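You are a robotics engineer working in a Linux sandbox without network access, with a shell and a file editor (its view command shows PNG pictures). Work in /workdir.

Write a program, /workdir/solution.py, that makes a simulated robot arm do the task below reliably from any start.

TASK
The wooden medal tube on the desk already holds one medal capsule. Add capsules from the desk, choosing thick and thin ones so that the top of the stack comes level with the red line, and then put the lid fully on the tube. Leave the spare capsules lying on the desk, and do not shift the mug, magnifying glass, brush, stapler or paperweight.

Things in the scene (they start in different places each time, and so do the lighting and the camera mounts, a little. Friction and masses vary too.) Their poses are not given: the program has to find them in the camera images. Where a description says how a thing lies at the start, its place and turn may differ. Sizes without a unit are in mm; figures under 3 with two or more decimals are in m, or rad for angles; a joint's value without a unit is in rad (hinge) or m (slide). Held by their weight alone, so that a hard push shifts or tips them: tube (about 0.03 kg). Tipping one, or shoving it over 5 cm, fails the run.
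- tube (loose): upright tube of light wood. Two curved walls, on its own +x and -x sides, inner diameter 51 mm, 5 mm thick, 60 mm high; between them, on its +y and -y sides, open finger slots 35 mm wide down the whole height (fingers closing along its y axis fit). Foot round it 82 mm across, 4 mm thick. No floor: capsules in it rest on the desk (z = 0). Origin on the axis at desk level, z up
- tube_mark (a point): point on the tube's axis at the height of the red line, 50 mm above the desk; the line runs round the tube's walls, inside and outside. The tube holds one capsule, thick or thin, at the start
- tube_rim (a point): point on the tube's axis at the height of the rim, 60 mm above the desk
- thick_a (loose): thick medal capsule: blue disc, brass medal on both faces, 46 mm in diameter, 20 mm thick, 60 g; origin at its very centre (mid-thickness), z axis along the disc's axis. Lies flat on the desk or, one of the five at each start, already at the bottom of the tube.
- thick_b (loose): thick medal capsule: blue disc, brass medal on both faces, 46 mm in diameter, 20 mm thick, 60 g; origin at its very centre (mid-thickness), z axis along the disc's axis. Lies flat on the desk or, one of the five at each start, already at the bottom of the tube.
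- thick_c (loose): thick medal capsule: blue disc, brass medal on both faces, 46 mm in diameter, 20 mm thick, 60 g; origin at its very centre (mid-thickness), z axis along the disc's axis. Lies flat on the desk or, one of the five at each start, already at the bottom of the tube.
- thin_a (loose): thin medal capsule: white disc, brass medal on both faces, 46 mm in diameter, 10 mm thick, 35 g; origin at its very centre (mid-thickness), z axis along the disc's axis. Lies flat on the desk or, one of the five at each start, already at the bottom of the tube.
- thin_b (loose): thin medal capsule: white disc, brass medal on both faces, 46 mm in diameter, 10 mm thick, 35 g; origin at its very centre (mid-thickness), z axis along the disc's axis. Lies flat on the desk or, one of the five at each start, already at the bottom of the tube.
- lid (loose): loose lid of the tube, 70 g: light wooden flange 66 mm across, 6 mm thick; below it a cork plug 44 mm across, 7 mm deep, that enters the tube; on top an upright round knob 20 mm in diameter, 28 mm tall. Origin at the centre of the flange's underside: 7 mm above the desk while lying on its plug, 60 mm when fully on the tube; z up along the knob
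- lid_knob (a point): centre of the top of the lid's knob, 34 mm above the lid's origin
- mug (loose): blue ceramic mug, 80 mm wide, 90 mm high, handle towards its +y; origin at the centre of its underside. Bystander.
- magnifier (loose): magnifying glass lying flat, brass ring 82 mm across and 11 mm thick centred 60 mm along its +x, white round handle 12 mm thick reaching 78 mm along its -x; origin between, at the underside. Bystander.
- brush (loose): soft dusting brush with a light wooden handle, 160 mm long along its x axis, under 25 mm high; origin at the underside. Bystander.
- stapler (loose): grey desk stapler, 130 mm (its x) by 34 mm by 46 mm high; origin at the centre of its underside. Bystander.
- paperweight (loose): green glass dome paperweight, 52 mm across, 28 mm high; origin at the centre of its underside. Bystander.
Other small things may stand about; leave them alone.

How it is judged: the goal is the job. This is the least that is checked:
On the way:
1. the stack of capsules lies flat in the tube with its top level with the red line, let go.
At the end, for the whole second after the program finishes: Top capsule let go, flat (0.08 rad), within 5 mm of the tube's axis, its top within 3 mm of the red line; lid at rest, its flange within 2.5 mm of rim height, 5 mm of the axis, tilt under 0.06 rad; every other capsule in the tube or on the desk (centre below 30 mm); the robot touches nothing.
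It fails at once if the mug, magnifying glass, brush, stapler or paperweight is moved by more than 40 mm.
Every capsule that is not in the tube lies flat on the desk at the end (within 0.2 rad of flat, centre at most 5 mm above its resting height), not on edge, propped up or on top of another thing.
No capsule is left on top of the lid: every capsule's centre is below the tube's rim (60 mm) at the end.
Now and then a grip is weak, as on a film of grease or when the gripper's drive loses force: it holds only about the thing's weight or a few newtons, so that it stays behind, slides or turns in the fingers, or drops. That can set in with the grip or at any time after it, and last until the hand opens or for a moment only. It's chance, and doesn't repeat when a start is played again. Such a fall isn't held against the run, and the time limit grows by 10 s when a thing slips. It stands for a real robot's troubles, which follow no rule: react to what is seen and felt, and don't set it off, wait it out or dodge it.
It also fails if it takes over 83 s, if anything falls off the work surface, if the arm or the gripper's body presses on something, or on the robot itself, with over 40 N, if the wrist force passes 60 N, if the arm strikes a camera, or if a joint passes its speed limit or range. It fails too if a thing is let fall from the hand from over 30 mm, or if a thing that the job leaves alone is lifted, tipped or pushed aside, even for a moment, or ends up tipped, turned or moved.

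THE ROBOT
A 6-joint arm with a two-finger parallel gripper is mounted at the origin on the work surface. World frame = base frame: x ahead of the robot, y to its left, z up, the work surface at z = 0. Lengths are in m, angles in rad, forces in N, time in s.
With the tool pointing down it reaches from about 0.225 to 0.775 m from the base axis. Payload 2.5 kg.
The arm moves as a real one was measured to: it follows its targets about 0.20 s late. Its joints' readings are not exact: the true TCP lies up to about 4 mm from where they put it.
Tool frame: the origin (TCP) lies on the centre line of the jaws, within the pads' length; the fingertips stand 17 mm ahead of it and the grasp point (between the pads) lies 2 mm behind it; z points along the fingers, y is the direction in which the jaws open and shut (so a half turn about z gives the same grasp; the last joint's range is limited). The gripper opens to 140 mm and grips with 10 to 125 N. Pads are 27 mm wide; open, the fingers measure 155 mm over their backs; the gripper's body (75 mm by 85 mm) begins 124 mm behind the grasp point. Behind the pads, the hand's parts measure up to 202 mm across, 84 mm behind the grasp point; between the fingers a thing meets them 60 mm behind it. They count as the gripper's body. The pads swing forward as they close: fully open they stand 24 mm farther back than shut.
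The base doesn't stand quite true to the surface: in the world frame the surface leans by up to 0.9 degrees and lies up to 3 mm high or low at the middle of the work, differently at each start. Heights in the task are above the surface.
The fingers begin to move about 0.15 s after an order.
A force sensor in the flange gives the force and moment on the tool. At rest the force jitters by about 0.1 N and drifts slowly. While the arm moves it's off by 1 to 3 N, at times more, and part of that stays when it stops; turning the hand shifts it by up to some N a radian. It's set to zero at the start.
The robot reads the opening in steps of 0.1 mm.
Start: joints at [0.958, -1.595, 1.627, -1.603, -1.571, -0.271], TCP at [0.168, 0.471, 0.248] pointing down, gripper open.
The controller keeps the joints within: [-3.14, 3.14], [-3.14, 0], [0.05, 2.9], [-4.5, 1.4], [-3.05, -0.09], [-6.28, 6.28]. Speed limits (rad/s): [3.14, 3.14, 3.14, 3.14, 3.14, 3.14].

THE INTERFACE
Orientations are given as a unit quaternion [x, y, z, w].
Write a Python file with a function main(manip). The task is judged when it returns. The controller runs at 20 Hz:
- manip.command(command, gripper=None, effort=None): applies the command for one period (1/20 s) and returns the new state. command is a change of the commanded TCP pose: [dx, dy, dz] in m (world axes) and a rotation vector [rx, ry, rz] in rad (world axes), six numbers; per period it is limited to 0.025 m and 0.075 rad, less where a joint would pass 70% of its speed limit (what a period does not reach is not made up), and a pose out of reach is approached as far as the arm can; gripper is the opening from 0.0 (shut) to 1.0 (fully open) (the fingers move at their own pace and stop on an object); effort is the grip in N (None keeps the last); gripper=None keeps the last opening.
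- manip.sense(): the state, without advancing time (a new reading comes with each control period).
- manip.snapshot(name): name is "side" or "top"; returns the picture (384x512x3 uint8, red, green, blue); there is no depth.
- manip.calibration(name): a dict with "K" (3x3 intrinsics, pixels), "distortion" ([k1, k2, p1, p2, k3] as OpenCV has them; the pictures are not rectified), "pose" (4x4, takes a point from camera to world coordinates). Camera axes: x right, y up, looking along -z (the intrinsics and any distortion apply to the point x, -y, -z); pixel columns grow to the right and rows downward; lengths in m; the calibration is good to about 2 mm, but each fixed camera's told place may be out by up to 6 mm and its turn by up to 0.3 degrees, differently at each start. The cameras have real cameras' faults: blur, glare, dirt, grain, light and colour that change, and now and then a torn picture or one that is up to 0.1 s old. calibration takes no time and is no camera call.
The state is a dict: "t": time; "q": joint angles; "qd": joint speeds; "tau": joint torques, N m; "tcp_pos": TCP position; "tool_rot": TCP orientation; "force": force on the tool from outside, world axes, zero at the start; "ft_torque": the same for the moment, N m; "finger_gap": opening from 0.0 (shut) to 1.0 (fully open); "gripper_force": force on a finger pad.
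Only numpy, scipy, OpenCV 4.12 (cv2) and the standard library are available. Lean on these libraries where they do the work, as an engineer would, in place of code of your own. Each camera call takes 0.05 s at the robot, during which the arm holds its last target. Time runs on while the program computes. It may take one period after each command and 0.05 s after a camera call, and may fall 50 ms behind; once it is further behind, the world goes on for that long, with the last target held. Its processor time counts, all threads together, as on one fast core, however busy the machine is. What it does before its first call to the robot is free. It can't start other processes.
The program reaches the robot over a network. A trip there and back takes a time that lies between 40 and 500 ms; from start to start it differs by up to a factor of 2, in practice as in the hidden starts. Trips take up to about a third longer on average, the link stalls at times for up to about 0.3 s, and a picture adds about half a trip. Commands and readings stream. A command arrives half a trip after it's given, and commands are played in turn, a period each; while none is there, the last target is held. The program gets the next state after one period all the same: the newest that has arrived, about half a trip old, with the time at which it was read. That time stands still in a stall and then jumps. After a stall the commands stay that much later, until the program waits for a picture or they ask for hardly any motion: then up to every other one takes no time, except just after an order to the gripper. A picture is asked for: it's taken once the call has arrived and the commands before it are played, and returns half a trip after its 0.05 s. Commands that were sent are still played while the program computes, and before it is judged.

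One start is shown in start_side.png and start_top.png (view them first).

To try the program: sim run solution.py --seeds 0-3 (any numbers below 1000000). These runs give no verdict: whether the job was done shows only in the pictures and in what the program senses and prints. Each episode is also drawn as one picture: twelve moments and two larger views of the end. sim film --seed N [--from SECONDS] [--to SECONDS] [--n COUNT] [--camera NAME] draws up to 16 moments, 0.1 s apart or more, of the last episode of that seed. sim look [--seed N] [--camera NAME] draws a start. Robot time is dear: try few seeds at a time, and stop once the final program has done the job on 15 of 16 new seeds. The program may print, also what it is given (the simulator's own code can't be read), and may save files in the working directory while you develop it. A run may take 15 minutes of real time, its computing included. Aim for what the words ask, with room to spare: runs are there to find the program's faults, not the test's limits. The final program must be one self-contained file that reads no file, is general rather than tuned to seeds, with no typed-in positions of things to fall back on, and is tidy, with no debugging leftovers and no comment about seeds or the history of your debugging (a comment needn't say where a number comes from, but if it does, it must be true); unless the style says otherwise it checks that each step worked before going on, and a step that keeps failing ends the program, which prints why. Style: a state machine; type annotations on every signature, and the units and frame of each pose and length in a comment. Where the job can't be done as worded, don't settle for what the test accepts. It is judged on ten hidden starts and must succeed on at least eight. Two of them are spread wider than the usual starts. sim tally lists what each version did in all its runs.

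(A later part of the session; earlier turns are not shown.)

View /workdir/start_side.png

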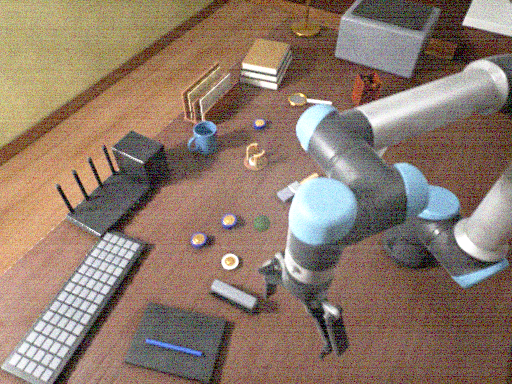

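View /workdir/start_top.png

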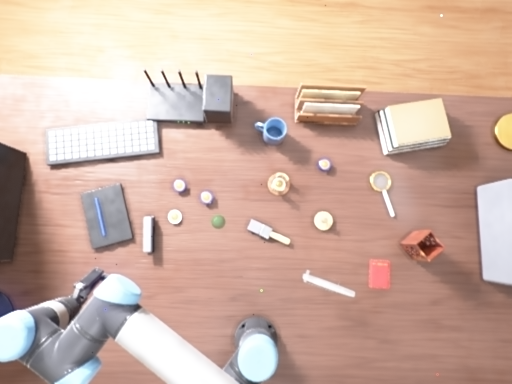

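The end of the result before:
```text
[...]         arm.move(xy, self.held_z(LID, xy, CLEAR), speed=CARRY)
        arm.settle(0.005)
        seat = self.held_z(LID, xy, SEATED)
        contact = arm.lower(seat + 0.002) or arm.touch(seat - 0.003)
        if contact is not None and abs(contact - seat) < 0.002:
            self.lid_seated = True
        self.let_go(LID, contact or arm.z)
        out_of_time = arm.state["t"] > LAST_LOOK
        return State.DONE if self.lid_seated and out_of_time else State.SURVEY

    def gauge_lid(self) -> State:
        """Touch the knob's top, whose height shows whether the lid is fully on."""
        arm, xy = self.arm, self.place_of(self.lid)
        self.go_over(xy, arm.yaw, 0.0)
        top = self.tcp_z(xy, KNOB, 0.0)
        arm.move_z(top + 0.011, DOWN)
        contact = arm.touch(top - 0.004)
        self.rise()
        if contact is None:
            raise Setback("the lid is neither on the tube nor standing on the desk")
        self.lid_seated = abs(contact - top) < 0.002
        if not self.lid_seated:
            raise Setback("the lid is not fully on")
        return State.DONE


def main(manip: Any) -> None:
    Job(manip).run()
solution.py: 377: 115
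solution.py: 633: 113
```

```bash
cd /workdir && cat -n solution.py | sed -n 1,520p
```

```bash
cd /workdir && cat -n solution.py | sed -n 520,1100p
```

```text
     1	"""Fill the medal tube to its red line and put its lid on.
     2	
     3	The cameras place things only to about a centimetre, and a capsule has 2.5 mm
     4	of play in the tube. So the hand finds heights by touch, and it centres each
     5	round thing under itself with two light squeezes at right angles. That includes
     6	the tube, which it thereby moves by a few millimetres.
     7	
     8	Units are m, rad, N and s unless a comment says otherwise. Positions are in the
     9	robot's base frame; "seen" positions are in that frame as the top camera has it,
    10	with the camera's error. A "height" is above the desk, a "z" is in the base
    11	frame. The tool always points down, and its "yaw" is the direction in which the
    12	jaws move, from the base's x axis.
    13	"""
    14	from __future__ import annotations
    15	
    16	from collections import Counter
    17	from dataclasses import dataclass
    18	from enum import Enum, auto
    19	from itertools import combinations
    20	from typing import Any, Callable
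    21	
    22	import cv2
    23	import numpy as np
    24	from scipy import ndimage, optimize
    25	from scipy.spatial.transform import Rotation
    26	
    27	Array = np.ndarray
    28	
    29	
    30	class Setback(Exception):
    31	    """A step did not work; the job can go on after a fresh look."""
    32	
    33	
    34	class Slip(Setback):
    35	    """The hand has lost what it held."""
    36	
    37	
    38	# ---------------------------------------------------------------- the things
    39	
    40	@dataclass(frozen=True)
    41	class Kind:
    42	    """A round thing. Lengths in m, heights above its underside."""
    43	    name: str
    44	    radius: float       # of its outline from above
    45	    face: float         # height of the face that gives that outline
    46	    width: float        # between the pads when it is gripped
    47	    ledge: float        # height of what lies under the fingertips beside the grip
    48	    tips: float         # height of the fingertips when it is gripped
    49	
    50	
    51	THICK = Kind("thick capsule", 0.023, 0.020, 0.046, 0.000, 0.002)
    52	THIN = Kind("thin capsule", 0.023, 0.010, 0.046, 0.000, 0.002)
    53	LID = Kind("lid", 0.033, 0.013, 0.020, 0.013, 0.020)
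    54	TUBE = Kind("tube", 0.041, 0.004, 0.061, 0.004, 0.007)
    55	
    56	ALL_CAPSULES = 3 * THICK.face + 2 * THIN.face   # m, the five of them stacked
    57	MARK, RIM = 0.050, 0.060                # m, heights of the red line and the rim
    58	BORE, WALL = 0.0255, 0.0305             # m, inner and outer radius of the walls
    59	WALL_ARC = float(np.arccos(0.0175 / BORE))      # rad, half of what one wall spans
    60	SEATED, KNOB = RIM - 0.007, 0.094       # m, heights of a closed lid's underside and top
    61	MEDAL = 0.016                           # m, radius of the medal in a capsule
    62	SAME_HEIGHT = 0.0025                    # m, heights closer than this agree
    63	
    64	
    65	@dataclass
    66	class Sighting:
    67	    """A thing found in the top picture."""
    68	    kind: Kind
    69	    xy: Array           # m, seen position of its axis
    70	    score: float        # quality of the match, at most 1
    71	    base: float = 0.0   # m, height of its underside
    72	
    73	
    74	def distance(a: Array, b: Array) -> float:
    75	    return float(np.linalg.norm(a - b))
    76	
    77	
    78	def heading(angle: Array | float) -> Array:
    79	    """Unit vectors (x, y) at the given angles, in the last axis."""
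    80	    return np.stack([np.cos(angle), np.sin(angle)], axis=-1)
    81	
    82	
    83	def ring(xy: Array, radius: float, angles: Array, z: float) -> Array:
    84	    """Points (x, y, z) on a level circle round xy, all in m."""
    85	    return np.column_stack([xy + radius * heading(angles), np.full(len(angles), z)])
    86	
    87	
    88	# -------------------------------------------------------------------- vision
    89	
    90	CELL = 0.0025                           # m, pixel size of the desk map
    91	MAP_CORNER = np.array([0.15, -0.60])    # m, seen x of row 0 and y of column 0
    92	MAP_SHAPE = (280, 480)                  # rows, columns: covers what the arm can reach
    93	MAP_HEIGHT = 0.012                      # m, plane on which the map is drawn
    94	
    95	# How things look from above, as rings: radii in mm, then lightness and
    96	# yellowness relative to the desk. Only the proportions matter. The further looks
    97	# of a kind are for overexposure and glare, which wash colours out, and for dull brass.
    98	LOOKS = [
    99	    (THIN, [0, 9, 18, 21, 24, 28, 36], [59, 53, 93, 86, 52, 3, 0], [34, 23, 0, -5, -6, -4, 0]),
   100	    (THIN, [0, 9, 18, 21, 24, 28, 36], [51, 51, 68, 69, 54, 8, 0], [8, -4, -26, -29, -26, -14, -3]),
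   101	    (THIN, [0, 9, 18, 21, 24, 28, 36], [70, 70, 70, 68, 45, 4, 0], [-5, -5, -8, -8, -7, -4, 0]),
   102	    (THICK, [0, 9, 15, 18, 22, 27, 36], [82, 74, 74, 48, 8, 1, 0], [45, 27, 2, -9, -18, -15, -4]),
   103	    (THICK, [0, 9, 15, 18, 22, 27, 36], [65, 64, 71, 54, 14, 1, 0], [14, -3, -26, -34, -37, -27, -6]),
   104	    (THICK, [0, 9, 15, 18, 22, 27, 36], [70, 70, 70, 55, 14, 1, 0], [-5, -8, -14, -18, -20, -15, -4]),
   105	    (THICK, [0, 9, 15, 18, 22, 27, 36], [46, 42, 33, 19, 3, 1, 0], [30, 10, -13, -22, -26, -20, -5]),
   106	    (LID, [0, 6, 15, 28, 33, 37, 46], [36, 38, 64, 77, 38, 2, 0], [22, 22, 20, 14, 10, 7, 2]),
   107	    (LID, [0, 6, 15, 28, 33, 37, 46], [50, 52, 63, 66, 41, 6, 0], [5, 3, -4, -9, -4, 0, 1]),
   108	]
   109	BRIGHT_EDGE = {THIN: 0.024, THICK: 0.019, LID: 0.033}   # m, radius of each one's light disc
   110	OPPONENTS = np.array([[1 / 3, 1 / 3, 1 / 3], [0.5, 0.5, -1.0]])  # RGB to lightness, yellowness
   111	FAINT, PLAIN = 0.50, 0.76               # scores: a match in between needs a second opinion
   112	MIN_TUBE_SCORE = 0.40
   113	
   114	
   115	class Camera:
   116	    """A fixed camera, in OpenCV's conventions."""
   117	
   118	    def __init__(self, manip: Any, name: str) -> None:
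   119	        self.manip, self.name = manip, name
   120	        calibration = manip.calibration(name)
   121	        pose = np.asarray(calibration["pose"], float)
   122	        self.matrix = np.asarray(calibration["K"], float)
   123	        self.distortion = np.asarray(calibration["distortion"], float)
   124	        self.centre = pose[:3, 3]                           # m, base frame
   125	        self.rotation = (pose[:3, :3] * [1, -1, -1]).T      # base to camera
   126	
   127	    def picture(self) -> Array:
   128	        """Median of three shots, against grain and torn pictures."""
   129	        a, b, c = (self.manip.snapshot(self.name) for _ in range(3))
   130	        return np.clip(c, np.minimum(a, b), np.maximum(a, b)).astype(np.float32)
   131	
   132	    def project(self, points: Array) -> Array:
   133	        """Pixels (column, row) of base-frame points (m)."""
   134	        local = (points.reshape(-1, 3) - self.centre) @ self.rotation.T
   135	        pixels, _ = cv2.projectPoints(local, np.zeros(3), np.zeros(3), self.matrix, self.distortion)
   136	        return pixels.reshape(*points.shape[:-1], 2)
   137	
   138	    def desk_map(self, picture: Array) -> Array:
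   139	        """The picture laid flat on the desk: rows along x, columns along y."""
   140	        corner = np.append(MAP_CORNER, MAP_HEIGHT) - self.centre
   141	        cell_to_ray = self.rotation @ np.column_stack([[0, CELL, 0], [CELL, 0, 0], corner])
   142	        maps = cv2.initUndistortRectifyMap(self.matrix, self.distortion, np.linalg.inv(cell_to_ray),
   143	                                           np.eye(3), MAP_SHAPE[::-1], cv2.CV_32FC1)
   144	        return cv2.remap(picture, *maps, cv2.INTER_CUBIC, borderMode=cv2.BORDER_REPLICATE)
   145	
   146	    def along_ray(self, xy: Array, height: float, new_height: float) -> Array:
   147	        """Where the line of sight through (xy, height) is at new_height (all m)."""
   148	        share = (self.centre[2] - new_height) / (self.centre[2] - height)
   149	        return self.centre[:2] + (xy - self.centre[:2]) * share
   150	
   151	
   152	def correlate(image: Array, kernel: Array) -> Array:
   153	    """Correlation with a square kernel of odd size, the size of the image."""
   154	    padded = cv2.copyMakeBorder(image, *[len(kernel) // 2] * 4, cv2.BORDER_REPLICATE)
   155	    return cv2.matchTemplate(padded, kernel.astype(np.float32), cv2.TM_CCORR)
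   156	
   157	
   158	def sample(values: Array, points: Array) -> Array:
   159	    """A desk map's values at seen positions (m, in the last axis)."""
   160	    cells = np.moveaxis((points - MAP_CORNER) / CELL, -1, 0)
   161	    return ndimage.map_coordinates(values, cells, order=1, mode="nearest")
   162	
   163	
   164	def peaks(score: Array, least: float) -> list[tuple[Array, float]]:
   165	    """Local maxima above least, as (seen position in m on the map's plane, score)."""
   166	    summit = (score >= cv2.dilate(score, np.ones((9, 9)))) & (score > least)
   167	    found = []
   168	    for row, column in np.argwhere(summit[2:-2, 2:-2]) + 2:
   169	        patch = score[row - 2:row + 3, column - 2:column + 3]
   170	        crown = np.maximum(patch - np.median(patch), 1e-9)
   171	        cell = np.add(ndimage.center_of_mass(crown), [row - 2, column - 2])
   172	        found.append((MAP_CORNER + cell * CELL, float(score[row, column])))
   173	    return found
   174	
   175	
   176	class DeskView:
   177	    """A picture, laid flat and compared with the bare desk."""
   178	
   179	    def __init__(self, camera: Camera, picture: Array) -> None:
   180	        self.camera = camera
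   181	        desk = camera.desk_map(picture)
   182	        small = cv2.resize(desk, None, fx=0.25, fy=0.25, interpolation=cv2.INTER_AREA)
   183	        small = cv2.medianBlur(np.clip(small, 0, 255).astype(np.uint8), 17)
   184	        bare = cv2.resize(small.astype(np.float32), MAP_SHAPE[::-1]) + 1.0
   185	        smooth = cv2.GaussianBlur(desk, (0, 0), 0.9)
   186	        gain = ((smooth * bare).sum(axis=2) / (bare ** 2).sum(axis=2))[..., None]
   187	        # A shadow only scales the desk's colour down, so it is neither feature nor clutter.
   188	        self.excess = smooth - np.minimum(gain, 1.0) * bare
   189	        self.features = cv2.transform(self.excess, OPPONENTS)
   190	        self.tint, self.light = smooth - gain * bare, gain[..., 0] > 1.25
   191	        shade = cv2.transform(smooth, OPPONENTS).sum(axis=2)
   192	        slope = np.array([cv2.Sobel(shade, -1, *order, scale=1 / 8) for order in ((0, 1), (1, 0))])
   193	        self.uphill = slope / (np.hypot(*slope) + 1.5)      # about unit length on clear edges
   194	
   195	    def contrast(self, window: Array) -> Array:
   196	        """Spread of the features in a window round each cell, apart from an even fade."""
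   197	        offsets = np.indices(window.shape) - len(window) // 2
   198	        trends = [window, *(window * o / np.sqrt((window * o ** 2).sum()) for o in offsets)]
   199	        variance = correlate((self.features ** 2).sum(axis=2), window)
   200	        variance -= sum(correlate(channel, trend) ** 2
   201	                        for channel in cv2.split(self.features) for trend in trends)
   202	        blank = 9.0     # grey levels squared: keeps faint stains from scoring high
   203	        return np.sqrt(np.maximum(variance, 0.0) + blank)
   204	
   205	    def likeness(self, kind: Kind) -> Array:
   206	        """Best normalised correlation of each cell's surroundings with the kind's LOOKS."""
   207	        looks = [look[1:] for look in LOOKS if look[0] is kind]
   208	        outer = looks[0][0][-1]
   209	        reach = int(outer * 1e-3 / CELL)
   210	        radius = np.hypot(*np.mgrid[-reach:reach + 1, -reach:reach + 1]) * CELL * 1e3
   211	        window = (radius <= outer) / np.count_nonzero(radius <= outer)
   212	        products = []
   213	        for radii, *profiles in looks:
   214	            template = np.array([np.interp(radius, radii, profile) for profile in profiles])
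   215	            template -= (template * window).sum(axis=(1, 2), keepdims=True)
   216	            template *= window / np.sqrt((template ** 2 * window).sum())
   217	            products.append(sum(map(correlate, cv2.split(self.features), template)))
   218	        return np.max(products, axis=0) / self.contrast(window)
   219	
   220	    def roundness(self, radius: float) -> Array:
   221	        """How much of a light disc's edge of this radius (m) shows round each cell, up to 1."""
   222	        offset = np.mgrid[-20:21, -20:21] * CELL
   223	        reach = np.maximum(np.hypot(*offset), CELL)
   224	        band = np.exp(-0.5 * ((reach - radius) / 0.0015) ** 2)
   225	        return sum(correlate(uphill, -part / reach * band / band.sum())
   226	                   for uphill, part in zip(self.uphill, offset))
   227	
   228	    def find_pieces(self) -> list[Sighting]:
   229	        """Capsules and lid, best match first, none on top of another."""
   230	        found = []
   231	        for kind, edge in BRIGHT_EDGE.items():
   232	            match = self.likeness(kind) * np.maximum(self.roundness(edge), 0.0)
   233	            found += [Sighting(kind, self.camera.along_ray(xy, MAP_HEIGHT, kind.face), score)
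   234	                      for xy, score in peaks(match, FAINT)]
   235	        pieces: list[Sighting] = []
   236	        for new in sorted(found, key=lambda s: -s.score):
   237	            if all(distance(new.xy, old.xy) > 0.03 for old in pieces):
   238	                pieces.append(new)
   239	        return pieces
   240	
   241	    def confirms(self, piece: Sighting) -> bool:
   242	        """Does this view bear out a piece faintly seen by the other camera?"""
   243	        if piece.kind is LID:
   244	            evidence, least = self.likeness(LID), 0.75
   245	        else:
   246	            yellow = self.features[..., 1]
   247	            evidence, least = cv2.blur(yellow, (5, 5)) - cv2.blur(yellow, (19, 19)), 35.0   # the medal
   248	        xy = self.camera.along_ray(piece.xy, piece.kind.face, MAP_HEIGHT)
   249	        return bool(sample(cv2.dilate(evidence, np.ones((13, 13))), xy[None])[0] > least)
   250	
   251	    def find_tubes(self) -> list[Sighting]:
   252	        """Light circles the size of the tube's foot with brass in the middle, best first."""
   253	        red, green, blue = cv2.split(cv2.blur(self.excess, (5, 5)))
   254	        brass = green - blue - np.maximum(red - green, 0.0) / 2     # yellow, but not red
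   255	        score = self.roundness(TUBE.radius) * np.clip(cv2.dilate(brass, np.ones((5, 5))) / 12.0, 0.0, 1.0)
   256	        found = [Sighting(TUBE, self.camera.along_ray(xy, MAP_HEIGHT, TUBE.face), value)
   257	                 for xy, value in peaks(score, MIN_TUBE_SCORE)]
   258	        return sorted(found, key=lambda s: -s.score)
   259	
< truncated lines 260-272 >
...   taken = (coloured | self.light) & ~disc(target.xy, target.kind.radius + blur)
   273	        if target.kind is TUBE:
   274	            taken &= ~disc(self.camera.along_ray(target.xy, RIM, MAP_HEIGHT), WALL + blur)
   275	        else:
   276	            taken &= ~disc(self.camera.along_ray(target.xy, 0.0, target.kind.face), target.kind.radius + blur)
   277	        taken = ndimage.binary_opening(taken, np.ones((3, 3)))
   278	        for other in others:
   279	            taken |= disc(other.xy, other.kind.radius)
   280	        outside, inside = (cv2.distanceTransform(m, cv2.DIST_L2, 5) for m in np.uint8([~taken, taken]))
   281	        return (outside - inside) * CELL
   282	
   283	
   284	class TubeFit:
   285	    """Compares a drawing of the tube with one picture, each face in whatever colour suits it.
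   286	
   287	    A pose is x, y (m, base frame as this camera has it) and the yaw of the tube's x axis.
   288	    """
   289	
   290	    SIZE, FINE, FACETS = 44, 4, 6       # crop in pixels, oversampling, facets to a wall
   291	    FOOT, SIDE, FACE, BRASS, TOP, FLAT = 1, 2, 3, 4, 5, 6   # labels; FLAT and up are facets
   292	    LABELS, TERMS = FLAT + 4 * (FACETS + 1), FLAT + 6
   293	
   294	    def __init__(self, camera: Camera, picture: Array, xy: Array, stack: float) -> None:
   295	        """xy: rough position of the tube; stack: height of its contents (m)."""
   296	        self.camera, self.stack = camera, stack
   297	        self.circle = np.linspace(0, 2 * np.pi, 24, endpoint=False)
   298	        size = self.SIZE
   299	        self.corner = np.round(camera.project(np.append(xy, RIM / 2))) - size // 2
   300	        crop = cv2.getRectSubPix(picture, (size, size), tuple(self.corner + (size - 1) / 2))
   301	        around = np.vstack([ring(xy, TUBE.radius + 0.014, self.circle, 0.0),
   302	                            ring(xy, WALL + 0.016, self.circle, RIM)])
   303	        hull = cv2.convexHull(np.round(camera.project(around) - self.corner).astype(np.int32))
   304	        self.window = cv2.fillConvexPoly(np.zeros((size, size), np.uint8), hull, 1) > 0
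   305	        desk = np.median(crop[self.window ^ ndimage.binary_erosion(self.window)], axis=0)
   306	        self.colours = (np.maximum(crop, desk)[self.window] / 255.0) ** 2.2    # linear, no shadows
   307	        rows, columns = np.indices((size * self.FINE,) * 2) // self.FINE
   308	        self.pixel_of = (rows * size + columns).ravel()
   309	
   310	    def faces(self, pose: Array) -> tuple[list[tuple[int, Array]], Array]:
   311	        """(label, polygon in m) from far to near, and each label's terms of shading."""
   312	        xy, towards = pose[:2], self.camera.centre[:2] - pose[:2]
   313	        shading = np.zeros((self.LABELS, self.TERMS))
   314	        shading[:self.FLAT, :self.FLAT] = np.eye(self.FLAT)
   315	        far, near, tops = [], [], []
   316	        for middle in (pose[2], pose[2] + np.pi):
   317	            angles = middle + np.linspace(-WALL_ARC, WALL_ARC, self.FACETS + 1)
   318	            outline = np.vstack([ring(xy, WALL, angles, RIM), ring(xy, BORE, angles[::-1], RIM)])
   319	            for k, (a, b) in enumerate(zip(outline, np.roll(outline, -1, axis=0))):
   320	                normal = np.array([b[1] - a[1], a[0] - b[0]]) / distance(a, b)
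   321	                if normal @ towards > 0:
   322	                    label = self.FLAT + len(tops) * len(outline) + k
   323	                    first = self.FLAT + (3 if self.FACETS < k <= 2 * self.FACETS else 0)
   324	                    shading[label, first:first + 3] = [1.0, *normal]
   325	                    quad = np.array([a, b, [*b[:2], TUBE.face], [*a[:2], TUBE.face]])
   326	                    (near if ((a + b)[:2] / 2 - xy) @ towards > 0 else far).append((label, quad))
   327	            tops.append((self.TOP, outline))
   328	        contents = [(self.SIDE, ring(xy, THICK.radius, self.circle, height))
   329	                    for height in np.arange(TUBE.face, self.stack, 0.005)]
   330	        contents += [(self.FACE, ring(xy, THICK.radius, self.circle, self.stack)),
   331	                     (self.BRASS, ring(xy, MEDAL, self.circle, self.stack))]
   332	        foot = [(self.FOOT, ring(xy, TUBE.radius, self.circle, TUBE.face))]
   333	        return foot + far + contents + near + tops, shading
   334	
   335	    def misfit(self, pose: Array) -> float:
   336	        """Log of the squared colour error that the drawing leaves."""
   337	        faces, shading = self.faces(pose)
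   338	        labels, polygons = zip(*faces)
   339	        pixels = self.camera.project(np.vstack(polygons)) - self.corner
   340	        points = np.round(((pixels + 0.5) * self.FINE - 0.5) * 16).astype(np.int32)
   341	        drawing = np.zeros((self.SIZE * self.FINE,) * 2, np.uint8)
   342	        for label, polygon in zip(labels, np.split(points, np.cumsum([len(p) for p in polygons]))):
   343	            cv2.fillPoly(drawing, [polygon], label, shift=4)
   344	        cover = np.bincount(self.pixel_of * self.LABELS + drawing.ravel(),
   345	                            minlength=self.SIZE ** 2 * self.LABELS)
   346	        terms = (cover.reshape(-1, self.LABELS) @ shading).reshape(self.SIZE, self.SIZE, -1)
   347	        basis = cv2.GaussianBlur(terms, (5, 5), 0.7)[self.window]
   348	        paint = np.linalg.solve(basis.T @ basis + 10 * np.eye(self.TERMS), basis.T @ self.colours)
   349	        dark_rim = paint[self.TOP].sum() < 0.9 * paint[self.FOOT].sum()      # a sign of a false fit
   350	        return float(np.log(((basis @ paint - self.colours) ** 2).sum() + 1e-9) + 0.5 * dark_rim)
   351	
   352	    def refine(self, pose: Array, step: float) -> Array:
   353	        """The best pose near this one; step: expected error of x and y (m)."""
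   354	        scale = np.array([step, step, 0.12])
   355	        options = {"initial_simplex": np.vstack([np.zeros(3), np.eye(3)]),
   356	                   "xatol": 0.07, "fatol": 1.0, "maxfev": 60}
   357	        best = optimize.minimize(lambda u: self.misfit(pose + u * scale), np.zeros(3),
   358	                                 method="Nelder-Mead", options=options)
   359	        return pose + best.x * scale
   360	
   361	
   362	def locate_tube(top: tuple[Camera, Array], side: tuple[Camera, Array],
   363	                xy: Array, stack: float) -> tuple[Array, float]:
   364	    """The tube's seen position (m) and its yaw, from a rough seen position and the stack (m)."""
   365	    yaws = np.linspace(-np.pi / 2, np.pi / 2, 12, endpoint=False)
   366	
   367	    def scan(fit: TubeFit, place: Array) -> Array:
   368	        return np.array([fit.misfit(np.append(place, yaw)) for yaw in yaws])
   369	
   370	    rough = TubeFit(*side, xy, stack)
   371	    side_xy = rough.refine(np.append(xy, yaws[scan(rough, xy).argmin()]), 0.006)[:2]
   372	    fits = [TubeFit(*top, xy, stack), TubeFit(*side, side_xy, stack)]
   373	    # The rim sticks out past the foot's far edge and draws the rough position away from the camera.
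   374	    nearer = [top[0].along_ray(xy, 0.0, height) for height in np.linspace(0.0, RIM / 2, 4)]
   375	    table = np.array([scan(fits[0], place) for place in nearer]) + scan(fits[1], side_xy)
   376	    row, column = np.unravel_index(table.argmin(), table.shape)
   377	    poses = [fit.refine(np.append(place, yaws[column]), 0.002) for fit, place in zip(fits, (nearer[row], side_xy))]
   378	    turn = np.array([0.0, 0.0, 0.12])
   379	    sharpness = [max(f.misfit(p + turn) + f.misfit(p - turn) - 2 * f.misfit(p), 1e-3)
   380	                 for f, p in zip(fits, poses)]
   381	    return poses[0][:2], float(np.average([p[2] for p in poses], weights=np.square(sharpness)))
   382	
   383	
   384	class Trend:
   385	    """A quantity that is nearly linear over the desk, learnt from a few samples."""
   386	
   387	    MIDDLE = np.array([0.5, 0.0])       # m, about the middle of the arm's reach
   388	
   389	    def __init__(self, level: float, slope: float, noise: float, size: int) -> None:
   390	        """Standard deviations of its mean (m), its slope and a sample (m); its dimension."""
   391	        self.covariance = np.diag([level, slope, slope]) ** 2
   392	        self.noise = noise
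   393	        self.weights = np.zeros((3, size))
   394	
   395	    def terms(self, xy: Array) -> Array:
   396	        return np.append(1.0, xy - self.MIDDLE)
   397	
   398	    def at(self, xy: Array) -> Array:
   399	        return self.terms(xy) @ self.weights
   400	
   401	    def doubt(self, xy: Array) -> float:
   402	        """Standard deviation (m) of the estimate at xy."""
   403	        return float(np.sqrt(self.terms(xy) @ self.covariance @ self.terms(xy)))
   404	
   405	    def learn(self, xy: Array, value: Array | float) -> None:
   406	        link = self.covariance @ self.terms(xy)
   407	        gain = link / (self.doubt(xy) ** 2 + self.noise ** 2)
   408	        self.weights += np.outer(gain, value - self.at(xy))
   409	        self.covariance -= np.outer(gain, link)
   410	
   411	
   412	# ------------------------------------------------------------------- the arm
   413	
   414	PERIOD = 0.05                           # s
   415	STROKE = 0.140                          # m, full opening of the jaws
   416	GRIP = 12.0                             # N, so light that a jammed thing slides in the pads
   417	FAST, CARRY, DOWN, GENTLE = 0.45, 0.35, 0.25, 0.07      # m/s
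   418	TURN_RATE, JOINT_RATE = 1.45, 2.0       # rad/s
   419	NEAREST = 0.26                          # m, paths keep this far from the base's axis
   420	NEAR = 0.0015                           # m, close enough to a target to go on
   421	
   422	
   423	def tip_ahead(opening: float) -> float:
   424	    """How far (m) the fingertips stand below the TCP; they swing on links of about 0.1 m."""
   425	    return 0.017 - 0.1 * float(np.cos(0.05) - np.cos(np.arcsin(opening / 0.2 - 0.05)))
   426	
   427	
   428	class Arm:
   429	    """Straight moves of the downward tool, moves by touch, and the jaws."""
   430	
   431	    def __init__(self, manip: Any) -> None:
   432	        self.manip = manip
   433	        self.state = manip.sense()
   434	        self.target = np.array(self.state["tcp_pos"], float)    # m, commanded TCP
   435	        self.yaw = self.measured_yaw()                          # commanded, not wrapped
   436	        self.opening = STROKE                                   # m, commanded
   437	        self.held: Kind | None = None
   438	
   439	    @property
   440	    def gap(self) -> float:
   441	        """Measured opening (m)."""
   442	        return float(self.state["finger_gap"]) * STROKE
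   443	
   444	    @property
   445	    def z(self) -> float:
   446	        """Measured z of the TCP (m)."""
   447	        return float(self.state["tcp_pos"][2])
   448	
   449	    def measured_yaw(self) -> float:
   450	        jaws = Rotation.from_quat(self.state["tool_rot"]).apply([0.0, 1.0, 0.0])
   451	        return float(np.arctan2(jaws[1], jaws[0]))
   452	
   453	    def nearest_yaw(self, yaw: float) -> float:
   454	        """The same grasp as yaw with the least turning, well inside the wrist's range."""
   455	        same = yaw % np.pi + np.pi * np.arange(-2, 2)
   456	        return float(min(same[np.abs(same) < 3.6], key=lambda a: abs(a - self.yaw)))
   457	
   458	    def step(self, target: Array | None = None, yaw: float | None = None,
   459	             opening: float | None = None) -> None:
   460	        """One period towards a TCP position (m), yaw and opening (m); None keeps each."""
   461	        target = self.target if target is None else target
   462	        yaw = self.yaw if yaw is None else yaw
   463	        change = [*(target - self.target), 0.0, 0.0, yaw - self.yaw]
   464	        if opening is None:
   465	            self.state = self.manip.command(change)
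   466	        else:
   467	            self.state = self.manip.command(change, opening / STROKE, GRIP)
   468	            self.opening = opening
   469	        self.target, self.yaw = np.array(target, float), yaw
   470	        if self.held and self.gap < self.held.width - 0.008:
   471	            name, self.held = self.held.name, None
   472	            raise Slip(f"the {name} slipped out of the hand")
   473	
   474	    def wait_for(self, done: Callable[[], bool], timeout: float) -> bool:
   475	        end = self.state["t"] + timeout
   476	        while not done() and self.state["t"] < end:
   477	            self.step()
   478	        return done()
   479	
   480	    def pause(self, duration: float) -> None:
   481	        self.wait_for(lambda: False, duration)
   482	
   483	    def move(self, xy: Array, z: float, yaw: float | None = None, speed: float = FAST,
   484	             stop: Callable[[], bool] | None = None) -> None:
   485	        """Send the TCP straight to xy, z (m), unless stop() comes true; does not wait for it."""
   486	        start, start_yaw = self.target, self.yaw
   487	        way = np.append(xy, z) - start
   488	        turn = 0.0 if yaw is None else yaw - start_yaw
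   489	        line = start + np.linspace(0, 1, 21)[:, None] * way
   490	        swing = 20 * np.abs(np.diff(np.arctan2(line[:, 1], line[:, 0]))).max()
   491	        duration = max(np.linalg.norm(way) / speed, abs(turn) / TURN_RATE,
   492	                       (1.2 * swing + abs(turn)) / JOINT_RATE)
   493	        count = max(1, int(np.ceil(duration / PERIOD)))
   494	        pace = np.convolve(np.ones(count), np.ones(min(count, 4)))
   495	        for share in np.cumsum(pace) / pace.sum():
   496	            if stop and stop():
   497	                return
   498	            point = start + share * way
   499	            point[:2] *= max(1.0, NEAREST / np.hypot(*point[:2]))
   500	            self.step(point, start_yaw + share * turn)
   501	
   502	    def move_z(self, z: float, speed: float = FAST) -> None:
   503	        self.move(self.target[:2], z, speed=speed)
   504	
   505	    def arrived(self, within: float = 0.0006) -> bool:
   506	        """Is the TCP within this distance (m) of its target, and turned as told?"""
   507	        return (distance(self.state["tcp_pos"], self.target) < within
   508	                and abs(np.sin(self.measured_yaw() - self.yaw)) < 40 * within)
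   509	
   510	    def settle(self, within: float = 0.0006) -> None:
   511	        if not self.wait_for(lambda: self.arrived(within), 2.0):
   512	            raise Setback("the arm does not reach its target")
   513	
   514	    def feeler(self, force: float) -> Callable[[], bool]:
   515	        """A test for a push from below of this much (N) more than now, or for any on empty pads."""
   516	        rest = self.state["force"][2]
   517	        return lambda: bool(self.state["force"][2] - rest > force
   518	                            or (not self.held and self.state["gripper_force"] > 0.5))
   519	
   520	    def back_off(self) -> float:
```

```text
   520	    def back_off(self) -> float:
   521	        """Take the load off after a contact; returns the TCP's z (m) at the contact."""
   522	        contact = self.z
   523	        self.step(np.append(self.target[:2], contact + 0.002))
   524	        return contact
   525	
   526	    def touch(self, lowest: float, force: float = 3.5) -> float | None:
   527	        """Creep down to a contact and return its TCP z (m), or None on reaching z = lowest.
   528	
   529	        The target never leads the measured TCP by more than a millimetre or two, which
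   530	        bounds the force however late the readings come. The arm is stiffer near its base.
   531	        """
   532	        lead = 0.0028 * float(np.hypot(*self.target[:2]))
   533	        self.settle(NEAR)
   534	        felt, end = self.feeler(force), self.state["t"] + 12.0
   535	        while not felt():
   536	            if self.z < lowest:
   537	                return None
   538	            if self.state["t"] > end:
   539	                raise Setback("the hand neither sinks nor feels anything")
   540	            self.step(np.append(self.target[:2], min(self.target[2], self.z - lead)))
   541	        return self.back_off()
   542	
   543	    def lower(self, z: float) -> float | None:
   544	        """Take the held thing down to TCP z (m); returns the TCP's z if it meets something."""
   545	        for _ in range(3):
   546	            felt = self.feeler(5.0)
   547	            self.move(self.target[:2], z, speed=GENTLE, stop=felt)
   548	            self.wait_for(lambda: felt() or self.arrived(NEAR), 2.0)
   549	            if not felt():
   550	                break
   551	            # The sensor is rough on the move, so a contact counts only if it is felt again.
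   552	            contact = self.touch(self.back_off() - 0.003)
   553	            if contact is not None:
   554	                return contact
   555	        return None
   556	
   557	    def open_to(self, opening: float) -> None:
   558	        """Let go and set the jaws to an opening (m)."""
   559	        self.held = None
   560	        self.step(opening=opening)
   561	        if not self.wait_for(lambda: abs(self.gap - opening) < 0.002, 2.0):
   562	            raise Setback("the jaws do not open")
   563	
   564	    def squeeze(self, width: float) -> bool:
   565	        """Close softly; is there something about this wide (m) between the pads?"""
   566	        for opening in np.arange(self.opening, width - 0.004, -0.005)[1:]:
   567	            self.step(opening=float(opening))
   568	        self.step(opening=max(width - 0.015, 0.0))
   569	        self.wait_for(lambda: self.state["gripper_force"] > GRIP / 2 or self.gap < width + 0.001, 1.5)
   570	        self.pause(0.07)
   571	        return width - 0.005 < self.gap < width + 0.002
   572	
   573	    def stop(self) -> None:
   574	        """Come to rest; if that is not at the target, go on from the measured pose."""
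   575	        held, self.held = self.held, None
   576	        if not self.wait_for(lambda: self.arrived(0.003), 1.0):
   577	            self.target = np.array(self.state["tcp_pos"], float)
   578	            self.yaw += float(np.arcsin(np.sin(self.measured_yaw() - self.yaw)))
   579	        self.held = held
   580	
   581	
   582	# ------------------------------------------------------------ choosing grips
   583	
   584	# Points of a finger seen from above: out from the pad's face, across it, and how
   585	# far each may overlap a neighbour, since the outer parts are higher up (all m).
   586	FINGER = np.array([(out, across, spare) for across in (-0.0135, 0.0, 0.0135)
   587	                   for out, spare in ((0.0, 0.0), (0.008, 0.0), (0.020, 0.004), (0.035, 0.013))])
   588	PLAY = 0.005                            # m, each side, when the jaws let go
   589	AMPLE = 0.012                           # m, clearance beyond which more is no better
   590	
   591	
   592	@dataclass
   593	class Grip:
   594	    """Two squeezes that centre a thing under the hand."""
   595	    thing: Sighting
   596	    opening: float      # m, before each squeeze
   597	    yaws: tuple[float, float]
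   598	    shift: Array        # m, base frame: drawn away from its neighbours between the squeezes
   599	    turn_low: bool      # the fingers can go round it without rising
   600	    merit: float        # m, clearance less penalties
   601	
   602	
   603	def finger_room(space: Array, xy: Array, yaws: Array, opening: float) -> Array:
   604	    """Clearance (m) of both fingers at each yaw, round the seen position xy (m)."""
   605	    reach = (heading(yaws)[:, None] * (opening / 2 + FINGER[:, :1])
   606	             + heading(yaws + np.pi / 2)[:, None] * FINGER[:, 1:2])
   607	    return (np.minimum(sample(space, xy + reach), sample(space, xy - reach)) + FINGER[:, 2]).min(axis=1)
   608	
   609	
   610	def plan_grip(space: Array, thing: Sighting, error: float, tube_yaw: float) -> Grip:
   611	    """The roomiest grip on a thing whose position may be off by error (m)."""
   612	    width, shifts = thing.kind.width, [np.zeros(2)]
   613	    if thing.kind is TUBE:
   614	        # Only the walls can be squeezed; a smaller angle between the squeezes centres less well.
   615	        pairs = np.radians([(-45, 45), (-45, 15), (-15, 45), (-45, -15), (15, 45), (-15, 15)]) + tube_yaw
   616	    else:
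   617	        pairs = np.radians(np.arange(0, 180, 10)[:, None] + [0, 90])
   618	    if thing.kind in (THICK, THIN):
   619	        shifts += [far * way for far in (0.015, 0.030) for way in heading(np.arange(8) * np.pi / 4)]
   620	    opening = width + 2 * error
   621	    first = finger_room(space, thing.xy, pairs[:, 0], opening)
   622	    penalty = 0.012 * np.abs(np.cos(pairs[:, 1] - pairs[:, 0]))
   623	    grips = []
   624	    for shift in shifts:
   625	        spot = thing.xy + shift
   626	        room = np.minimum(first, finger_room(space, spot, pairs[:, 1], opening))
   627	        if shift.any():
   628	            room = np.minimum(room, finger_room(space, spot, pairs[:, 0], opening))
   629	            room = np.minimum(room, sample(space, np.array([spot, spot - shift / 2])).min() - width / 2)
   630	        merit = np.minimum(room, AMPLE + error) - penalty - 0.15 * np.linalg.norm(shift)
   631	        best = int(np.argmax(merit + 0.01 * np.minimum(room, 0.04)))
   632	        around = finger_room(space, spot, np.radians(np.arange(0, 180, 10)), opening).min()
   633	        grips.append(Grip(thing, opening, tuple(pairs[best]), shift, around > error - 0.003, float(merit[best])))
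   634	    return max(grips, key=lambda grip: grip.merit)
   635	
   636	
   637	# ------------------------------------------------------------------- the job
   638	
   639	LOOKOUT = np.array([0.28, 0.0, 0.28])   # m, TCP: folded up, the arm hides nothing that matters
   640	HIGH = 0.20                             # m, TCP z for crossing to and from the lookout
   641	CLEAR = 0.10                            # m, height of a carried thing: above the mug
   642	LAST_LOOK = 76.0                        # s, after this there is no time for a closing look
   643	TRIES = 4                               # failures of one step that end the program
   644	
   645	
   646	class State(Enum):
   647	    SURVEY = auto()         # look at the desk
   648	    REGISTER = auto()       # centre a capsule, so that the next look shows the camera's error
   649	    CENTRE_TUBE = auto()
   650	    GAUGE_STACK = auto()    # feel how high the stack is
   651	    PICK = auto()
   652	    ADD_CAPSULE = auto()
   653	    PUT_BACK = auto()       # a capsule that would not go in
   654	    CLOSE_TUBE = auto()
   655	    GAUGE_LID = auto()      # feel whether the lid is fully on
   656	    DONE = auto()
   657	
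   658	
   659	class Job:
   660	    """The state machine: each step checks its own result and returns the next state."""
   661	
   662	    def __init__(self, manip: Any) -> None:
   663	        self.arm = Arm(manip)
   664	        self.top, self.side = Camera(manip, "top"), Camera(manip, "side")
   665	        self.desk = Trend(0.0025, 0.008, 0.0005, 1)     # m, z of the desk
   666	        self.offset = Trend(0.007, 0.005, 0.0012, 2)    # m, base frame less seen position
   667	        self.registered = False
   668	        self.view: DeskView | None = None
   669	        self.capsules: list[Sighting] = []              # those on the desk
   670	        self.lid: Sighting | None = None
   671	        self.tube: Sighting | None = None
   672	        self.tube_yaw = 0.0                             # of the tube's x axis
   673	        self.tube_spot: Array | None = None             # m, where the hand has centred the tube
   674	        self.ready: Grip | None = None                  # of a capsule left centred at self.spot
   675	        self.spot = np.zeros(2)                         # m, where the last piece was centred
   676	        self.untouched: list[Array] = []                # m, seen places of the other capsules
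   677	        self.stack = THICK.face                         # m, its height, or the most it can be
   678	        self.stack_sure = False
   679	        self.pick_yaw = 0.0
   680	        self.lost_at = np.zeros(2)                      # m, where the hand last parted with a thing
   681	        self.lid_seated: bool | None = None             # None: not known
   682	        self.carried: Kind | None = None                # taken up since the last look
   683	
   684	    def run(self) -> None:
   685	        steps = {State.SURVEY: self.survey, State.REGISTER: self.register,
   686	                 State.CENTRE_TUBE: self.centre_tube, State.GAUGE_STACK: self.gauge_stack,
   687	                 State.PICK: self.pick, State.ADD_CAPSULE: self.add_capsule,
   688	                 State.PUT_BACK: self.put_back, State.CLOSE_TUBE: self.close_tube,
   689	                 State.GAUGE_LID: self.gauge_lid}
   690	        state, failures = State.SURVEY, Counter()
   691	        while state is not State.DONE:
   692	            self.say(state.name)
   693	            try:
   694	                state = steps[state]()
   695	            except Setback as setback:
   696	                self.say(f"{state.name} failed: {setback}")
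   697	                if isinstance(setback, Slip):
   698	                    self.lost_at = np.array(self.arm.state["tcp_pos"][:2])
   699	                self.arm.stop()
   700	                if not self.arm.held:
   701	                    self.withdraw()
   702	                failures[state] += 1
   703	                if failures[state] >= TRIES:
   704	                    self.say(f"giving up: {state.name} keeps failing ({setback})")
   705	                    return
   706	                state = State.PUT_BACK if self.arm.held else State.SURVEY
   707	        self.arm.wait_for(lambda: self.arm.arrived(0.005), 1.0)
   708	        if abs(self.unseen() - self.stack) > SAME_HEIGHT:
   709	            self.say("the tube is filled and closed, but a spare capsule is not seen flat on the desk")
   710	        else:
   711	            self.say("done: the tube is filled to the line and closed")
   712	
   713	    def say(self, message: str) -> None:
   714	        print(f"{self.arm.state['t']:5.1f} s  {message}")
   715	
   716	    def decide(self) -> State:
   717	        if not self.registered:
   718	            return State.REGISTER
   719	        if self.lid and self.lid.base > 0:
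   720	            return {True: State.DONE, None: State.GAUGE_LID, False: State.PICK}[self.lid_seated]
   721	        if self.tube_spot is None:
   722	            return State.CENTRE_TUBE
   723	        return State.PICK if self.stack_sure else State.GAUGE_STACK
   724	
   725	    # ---- looking
   726	
   727	    def survey(self) -> State:
   728	        if self.view is not None:
   729	            self.arm.move_z(max(self.arm.target[2], HIGH))
   730	            self.arm.move(LOOKOUT[:2], LOOKOUT[2])
   731	        top, side = (self.top, self.top.picture()), (self.side, self.side.picture())
   732	        self.view, side_view = DeskView(*top), DeskView(*side)
   733	        pieces = [piece for piece in self.view.find_pieces()
   734	                  if piece.score > PLAIN or side_view.confirms(piece)]
   735	        tube = self.tube or self.find_tube(pieces)
   736	        pieces = [piece for piece in pieces if distance(piece.xy, tube.xy) > 0.045
   737	                  and (piece.score > PLAIN or distance(piece.xy, tube.xy) > 0.055)]
   738	        self.capsules = [piece for piece in pieces if piece.kind is not LID][:4]
   739	        self.lid = next((piece for piece in pieces if piece.kind is LID), None)
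   740	        if not self.stack_sure and not self.untouched:
   741	            # At the start, the one capsule that is not on the desk is in the tube.
   742	            self.stack_sure = len(self.capsules) == 4 and 0.005 < self.unseen() < 0.025
   743	            self.stack = self.unseen() if self.stack_sure else THICK.face
   744	        if self.tube is None:
   745	            self.tube = tube
   746	        elif self.carried is LID and self.lid is None and self.lost_near_tube():
   747	            self.lid = Sighting(LID, tube.xy, 0.0, SEATED)
   748	        else:
   749	            rough = self.find_tube(pieces).xy
   750	            self.tube.xy, self.tube_yaw = locate_tube(top, side, rough, self.stack)
   751	            self.learn_camera_error()
   752	            self.take_stock()
   753	        return self.decide()
   754	
   755	    def find_tube(self, pieces: list[Sighting]) -> Sighting:
   756	        """The best match that is neither the lid nor the hand; later, the one near the known tube."""
   757	        for tube in self.view.find_tubes():
   758	            if self.tube:
   759	                if distance(tube.xy, self.tube.xy) < 0.05:
   760	                    return tube
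   761	            elif distance(tube.xy, self.arm.target[:2]) > 0.15 and not any(
   762	                    piece.kind is LID and piece.score > tube.score and distance(tube.xy, piece.xy) < 0.04
   763	                    for piece in pieces):
   764	                return tube
   765	        raise Setback("the tube is not to be seen")
   766	
   767	    def lost_near_tube(self) -> bool:
   768	        """Did the carried piece leave the hand within a fall's reach of the tube?"""
   769	        return distance(self.lost_at, self.tube.xy) < 0.15
   770	
   771	    def unseen(self) -> float:
   772	        """Total thickness (m) of the capsules that are not seen on the desk."""
   773	        return ALL_CAPSULES - sum(capsule.kind.face for capsule in self.capsules)
   774	
   775	    def learn_camera_error(self) -> None:
   776	        """Compare where the centred capsule is seen with where the hand left it."""
   777	        if self.ready and not self.registered:
   778	            kind = self.ready.thing.kind
   779	            same = [c for c in self.capsules if c.kind is kind and distance(c.xy, self.spot) < 0.03]
   780	            if not same:
   781	                self.ready = None
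   782	                raise Setback("the centred capsule is not where it was left")
   783	            self.offset.learn(same[0].xy, self.spot - same[0].xy)
   784	            self.registered = True
   785	
   786	    def strays(self) -> list[Sighting]:
   787	        """Capsules that are not where any of the others lay at the last pick."""
   788	        return [c for c in self.capsules if all(distance(c.xy, xy) > 0.005 for xy in self.untouched)]
   789	
   790	    def take_stock(self) -> None:
   791	        """Doubt whatever a fallen piece may have changed: the stack, and the tube's place."""
   792	        if self.carried and self.lost_near_tube():
   793	            fallen = [self.lid] if self.carried is LID else self.strays()
   794	            if not fallen or any(distance(piece.xy, self.tube.xy) < TUBE.radius + piece.kind.radius + 0.01
   795	                                 for piece in fallen):
   796	                self.tube_spot = None
   797	            if self.carried is not LID and self.unseen() > self.stack + SAME_HEIGHT:
   798	                self.stack, self.stack_sure = min(self.stack + self.carried.face, MARK), False
   799	        self.carried = None
   800	        if self.tube_spot is not None and distance(self.place_of(self.tube), self.tube_spot) > 0.004:
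   801	            self.tube_spot = None
   802	
   803	    # ---- planning
   804	
   805	    def place_of(self, thing: Sighting) -> Array:
   806	        """Base-frame position (m) of a seen thing."""
   807	        return thing.xy + self.offset.at(thing.xy)
   808	
   809	    def tcp_z(self, xy: Array, height: float, opening: float) -> float:
   810	        """TCP z (m) that puts the fingertips at a height (m) over xy, with this opening (m)."""
   811	        return float(self.desk.at(xy)[0]) + height + tip_ahead(opening)
   812	
   813	    def plan(self, thing: Sighting) -> Grip:
   814	        others = [other for other in (*self.capsules, self.lid, self.tube)
   815	                  if other and other is not thing and not thing.base]
   816	        error = max(0.004 + 2.0 * self.offset.doubt(thing.xy), 0.015 if thing.base else 0.008)
   817	        return plan_grip(self.view.free_space(thing, others), thing, error, self.tube_yaw)
   818	
   819	    def useful_capsules(self) -> list[Sighting]:
   820	        """Capsules that are part of the shortest way to fill the tube to the line."""
   821	        if not self.stack_sure:
   822	            return [capsule for capsule in self.capsules if capsule.kind is THICK]
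   823	        for count in (1, 2, 3):
   824	            kinds = {capsule.kind for group in combinations(self.capsules, count) for capsule in group
   825	                     if abs(self.stack + sum(c.kind.face for c in group) - MARK) < SAME_HEIGHT}
   826	            if kinds:
   827	                return [capsule for capsule in self.capsules if capsule.kind in kinds]
   828	        return []
   829	
   830	    def plan_capsule(self) -> Grip:
   831	        """The grip on the next capsule: one that has been dropped, or else a roomy and near one."""
   832	        useful = self.useful_capsules()
   833	        if not useful:
   834	            raise Setback("the capsules in sight cannot fill the tube to the line")
   835	        kinds = {capsule.kind for capsule in useful}
   836	        choice = [capsule for capsule in self.strays() if capsule.kind in kinds] or useful
   837	        return max(map(self.plan, choice),
   838	                   key=lambda grip: grip.merit - 0.01 * distance(grip.thing.xy, self.tube.xy))
   839	
   840	    # ---- moving
   841	
   842	    def go_over(self, xy: Array, yaw: float, opening: float) -> None:
   843	        """Bring the empty hand over xy (m) with this yaw and opening (m)."""
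   844	        arm = self.arm
   845	        arm.step(opening=opening)
   846	        z = HIGH if arm.target[2] >= HIGH else self.tcp_z(xy, CLEAR + 0.015, 0.0)
   847	        arm.move(xy, z, arm.nearest_yaw(yaw))
   848	
   849	    def rise(self) -> None:
   850	        """Take the empty hand straight up, clear of everything."""
   851	        xy = self.arm.target[:2]
   852	        self.arm.move_z(max(self.arm.target[2], self.tcp_z(xy, CLEAR + 0.015, 0.0)))
   853	
   854	    def withdraw(self) -> None:
   855	        """After a setback: open a little, and go straight up."""
   856	        arm = self.arm
   857	        arm.step(opening=min(max(arm.gap + 2 * PLAY, arm.opening), STROKE))
   858	        arm.pause(0.4)
   859	        self.rise()
   860	
   861	    def feel_ledge(self, grip: Grip) -> float:
   862	        """Bring the open fingers down beside a thing; returns the z (m) of its underside."""
   863	        thing, xy, opening = grip.thing, self.arm.target[:2], grip.opening
   864	        if thing.kind.ledge:
   865	            opening = min(opening, 2 * thing.kind.radius - 0.006)   # so as not to miss the ledge
   866	        expected = self.tcp_z(xy, thing.base + thing.kind.ledge, opening)
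   867	        margin = 0.0012 + 2.7 * self.desk.doubt(xy)
   868	        # A lid may sit askew on the tube, and a fallen piece may lie on something.
   869	        caution = 0.009 if thing.base else 0.020 if grip.merit < 0 else 0.0
   870	        self.arm.move_z(expected + margin + caution, DOWN)
   871	        if opening < grip.opening:
   872	            self.arm.settle(0.02)
   873	            self.arm.open_to(opening)
   874	        contact = self.arm.touch(expected - margin - 0.004)
   875	        if contact is None:
   876	            raise Setback(f"nothing is felt beside the {thing.kind.name}")
   877	        underside = contact - tip_ahead(opening) - thing.kind.ledge
   878	        if not thing.base and contact < expected + margin + 0.002:
   879	            self.desk.learn(xy, underside)
   880	        return underside
   881	
   882	    def squeeze(self, kind: Kind) -> None:
   883	        if not self.arm.squeeze(kind.width):
   884	            raise Setback(f"the jaws close to {self.arm.gap * 1e3:.0f} mm on the {kind.name}")
   885	
   886	    def centre(self, grip: Grip) -> Array:
   887	        """Squeeze a thing from two sides and keep hold; returns where (m) its axis now is."""
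   888	        arm, kind = self.arm, grip.thing.kind
   889	        xy = self.place_of(grip.thing)
   890	        first, second = grip.yaws
   891	        self.go_over(xy, first, grip.opening)
   892	        z = self.feel_ledge(grip) + kind.tips + tip_ahead(kind.width)
   893	        arm.step(np.append(xy, z))
   894	        arm.settle(NEAR)
   895	        self.squeeze(kind)
   896	        if grip.shift.any():
   897	            xy = xy + grip.shift
   898	            arm.move(xy, z + 0.0015, speed=GENTLE)
   899	            arm.move_z(z)
   900	            arm.settle(NEAR)
   901	        arm.open_to(grip.opening)       # as wide as before: the thing is not yet centred sideways
   902	        if not grip.turn_low:
   903	            arm.move_z(z + RIM + 0.005)
   904	        arm.move(xy, arm.target[2], arm.nearest_yaw(second))
   905	        if not grip.turn_low:
   906	            arm.move_z(z, DOWN)
   907	        arm.settle(NEAR)
   908	        self.squeeze(kind)
   909	        return xy
   910	
   911	    def tube_axis(self, height: float) -> Array:
   912	        """Base-frame x, y (m) of the tube's axis at a height (m): it leans with the desk."""
   913	        return self.tube_spot - height * self.desk.weights[1:, 0]
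   914	
   915	    def held_z(self, kind: Kind, xy: Array, height: float) -> float:
   916	        """TCP z (m) that puts the held thing's underside at a height (m) over xy."""
   917	        return self.tcp_z(xy, height + kind.tips, kind.width)
   918	
   919	    def let_go(self, kind: Kind, z: float) -> None:
   920	        """Release at TCP z (m) and rise."""
   921	        self.arm.held, self.lost_at = None, self.arm.target[:2]
   922	        self.arm.step(np.append(self.arm.target[:2], z))
   923	        self.arm.open_to(kind.width + 2 * PLAY)
   924	        self.rise()
   925	
   926	    # ---- steps with the hand
   927	
   928	    def register(self) -> State:
   929	        self.ready, grip = None, self.plan_capsule()
   930	        self.spot = self.centre(grip)
   931	        self.let_go(grip.thing.kind, self.arm.target[2])
   932	        self.ready = grip
   933	        return State.SURVEY
   934	
   935	    def centre_tube(self) -> State:
   936	        self.tube_spot = self.centre(self.plan(self.tube))
   937	        self.let_go(TUBE, self.arm.target[2])
   938	        return self.decide()
   939	
   940	    def gauge_stack(self) -> State:
   941	        """Close the jaws through the slots, lower and lower, until they meet a capsule."""
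   942	        arm, xy, opening = self.arm, self.tube_axis(MARK), THICK.width + 2 * PLAY
   943	
   944	        def meets(height: float) -> bool:
   945	            arm.move_z(self.tcp_z(xy, height, THICK.width), GENTLE)
   946	            arm.settle()
   947	            arm.squeeze(THICK.width)
   948	            met = arm.gap > THICK.width - 0.008
   949	            arm.open_to(opening)
   950	            return met
   951	
   952	        self.go_over(xy, self.tube_yaw + np.pi / 2, opening)
   953	        arm.move_z(self.tcp_z(xy, RIM + 0.002, opening), DOWN)
   954	        if arm.touch(self.tcp_z(xy, RIM - 0.002, opening)) is not None:
   955	            self.tube_spot = None
   956	            raise Setback("the fingers do not enter the slots")
   957	        if meets(self.stack + 0.004):
   958	            raise Setback("a capsule stands up in the tube")
   959	        while self.stack > THIN.face + SAME_HEIGHT and not meets(self.stack - 0.005):
   960	            self.stack -= THIN.face
   961	        self.stack_sure = True
   962	        self.rise()
   963	        return self.decide()
   964	
   965	    def pick(self) -> State:
   966	        arm, ready, self.ready = self.arm, self.ready, None
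   967	        centred = [c for c in self.useful_capsules() if distance(self.place_of(c), self.spot) < 0.002]
   968	        if self.stack > MARK - SAME_HEIGHT:
   969	            if self.lid is None:
   970	                raise Setback("the lid is not seen standing on the desk")
   971	            piece, self.spot = self.lid, self.centre(self.plan(self.lid))
   972	        elif ready and centred:
   973	            piece = centred[0]
   974	            self.go_over(self.spot, ready.yaws[1], min(ready.opening, piece.kind.width + 4 * PLAY))
   975	            arm.move_z(self.held_z(piece.kind, self.spot, 0.0), DOWN)
   976	            arm.settle(NEAR)
   977	            self.squeeze(piece.kind)
   978	        else:
   979	            grip = self.plan_capsule()
   980	            piece, self.spot = grip.thing, self.centre(grip)
   981	        self.capsules = [capsule for capsule in self.capsules if capsule is not piece]
   982	        self.untouched = [capsule.xy for capsule in self.capsules]
   983	        self.carried = arm.held = piece.kind
   984	        self.pick_yaw, self.lid_seated = arm.yaw, None
   985	        arm.move_z(self.held_z(piece.kind, self.spot, CLEAR), CARRY)
   986	        return State.CLOSE_TUBE if piece.kind is LID else State.ADD_CAPSULE
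   987	
   988	    def add_capsule(self) -> State:
   989	        arm, kind, xy = self.arm, self.carried, self.tube_axis(MARK)
   990	        arm.move(xy, self.held_z(kind, xy, CLEAR), arm.nearest_yaw(self.tube_yaw + np.pi / 2), CARRY)
   991	        arm.settle(0.005)
   992	        rim, seat = self.held_z(kind, xy, RIM), self.held_z(kind, xy, self.stack)
   993	        if (arm.lower(rim) or arm.touch(rim - kind.tips - 0.001)) is not None:
   994	            return State.PUT_BACK
   995	        contact = arm.lower(seat + 0.001) or arm.touch(seat - 0.003)
   996	        sure = contact is not None and abs(contact - seat) < SAME_HEIGHT
   997	        if contact is not None and contact > seat + SAME_HEIGHT:
   998	            # It has slid or turned in the fingers: press it flat on the stack.
   999	            contact = arm.touch(seat, force=12.0)
  1000	        self.let_go(kind, contact or arm.z)
  1001	        self.stack, self.stack_sure, self.carried = self.stack + kind.face, sure, None
  1002	        return self.decide()
  1003	
  1004	    def put_back(self) -> State:
  1005	        arm, kind = self.arm, self.carried
  1006	        self.tube_spot = None
  1007	        arm.move_z(self.held_z(kind, self.spot, CLEAR), CARRY)
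  1008	        arm.move(self.spot, arm.target[2], self.pick_yaw, CARRY)
  1009	        arm.settle(0.003)
  1010	        floor = self.held_z(kind, self.spot, 0.0)
  1011	        arm.lower(floor + 0.003)
  1012	        contact = arm.touch(floor - 0.002, force=8.0)
  1013	        self.let_go(kind, floor if contact is None else contact)
  1014	        raise Setback(f"the {kind.name} met the rim and was put back")
  1015	
  1016	    def close_tube(self) -> State:
  1017	        arm, xy = self.arm, self.tube_axis(RIM)
  1018	        arm.move(xy, self.held_z(LID, xy, CLEAR), speed=CARRY)
  1019	        arm.settle(0.005)
  1020	        seat = self.held_z(LID, xy, SEATED)
  1021	        contact = arm.lower(seat + 0.002) or arm.touch(seat - 0.003)
  1022	        if contact is not None and abs(contact - seat) < 0.002:
  1023	            self.lid_seated = True
  1024	        self.let_go(LID, contact or arm.z)
  1025	        out_of_time = arm.state["t"] > LAST_LOOK
  1026	        return State.DONE if self.lid_seated and out_of_time else State.SURVEY
  1027	
  1028	    def gauge_lid(self) -> State:
  1029	        """Touch the knob's top, whose height shows whether the lid is fully on."""
  1030	        arm, xy = self.arm, self.place_of(self.lid)
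  1031	        self.go_over(xy, arm.yaw, 0.0)
  1032	        top = self.tcp_z(xy, KNOB, 0.0)
  1033	        arm.move_z(top + 0.011, DOWN)
  1034	        contact = arm.touch(top - 0.004)
  1035	        self.rise()
  1036	        if contact is None:
  1037	            raise Setback("the lid is neither on the tube nor standing on the desk")
  1038	        self.lid_seated = abs(contact - top) < 0.002
  1039	        if not self.lid_seated:
  1040	            raise Setback("the lid is not fully on")
  1041	        return State.DONE
  1042	
  1043	
  1044	def main(manip: Any) -> None:
  1045	    Job(manip).run()
```

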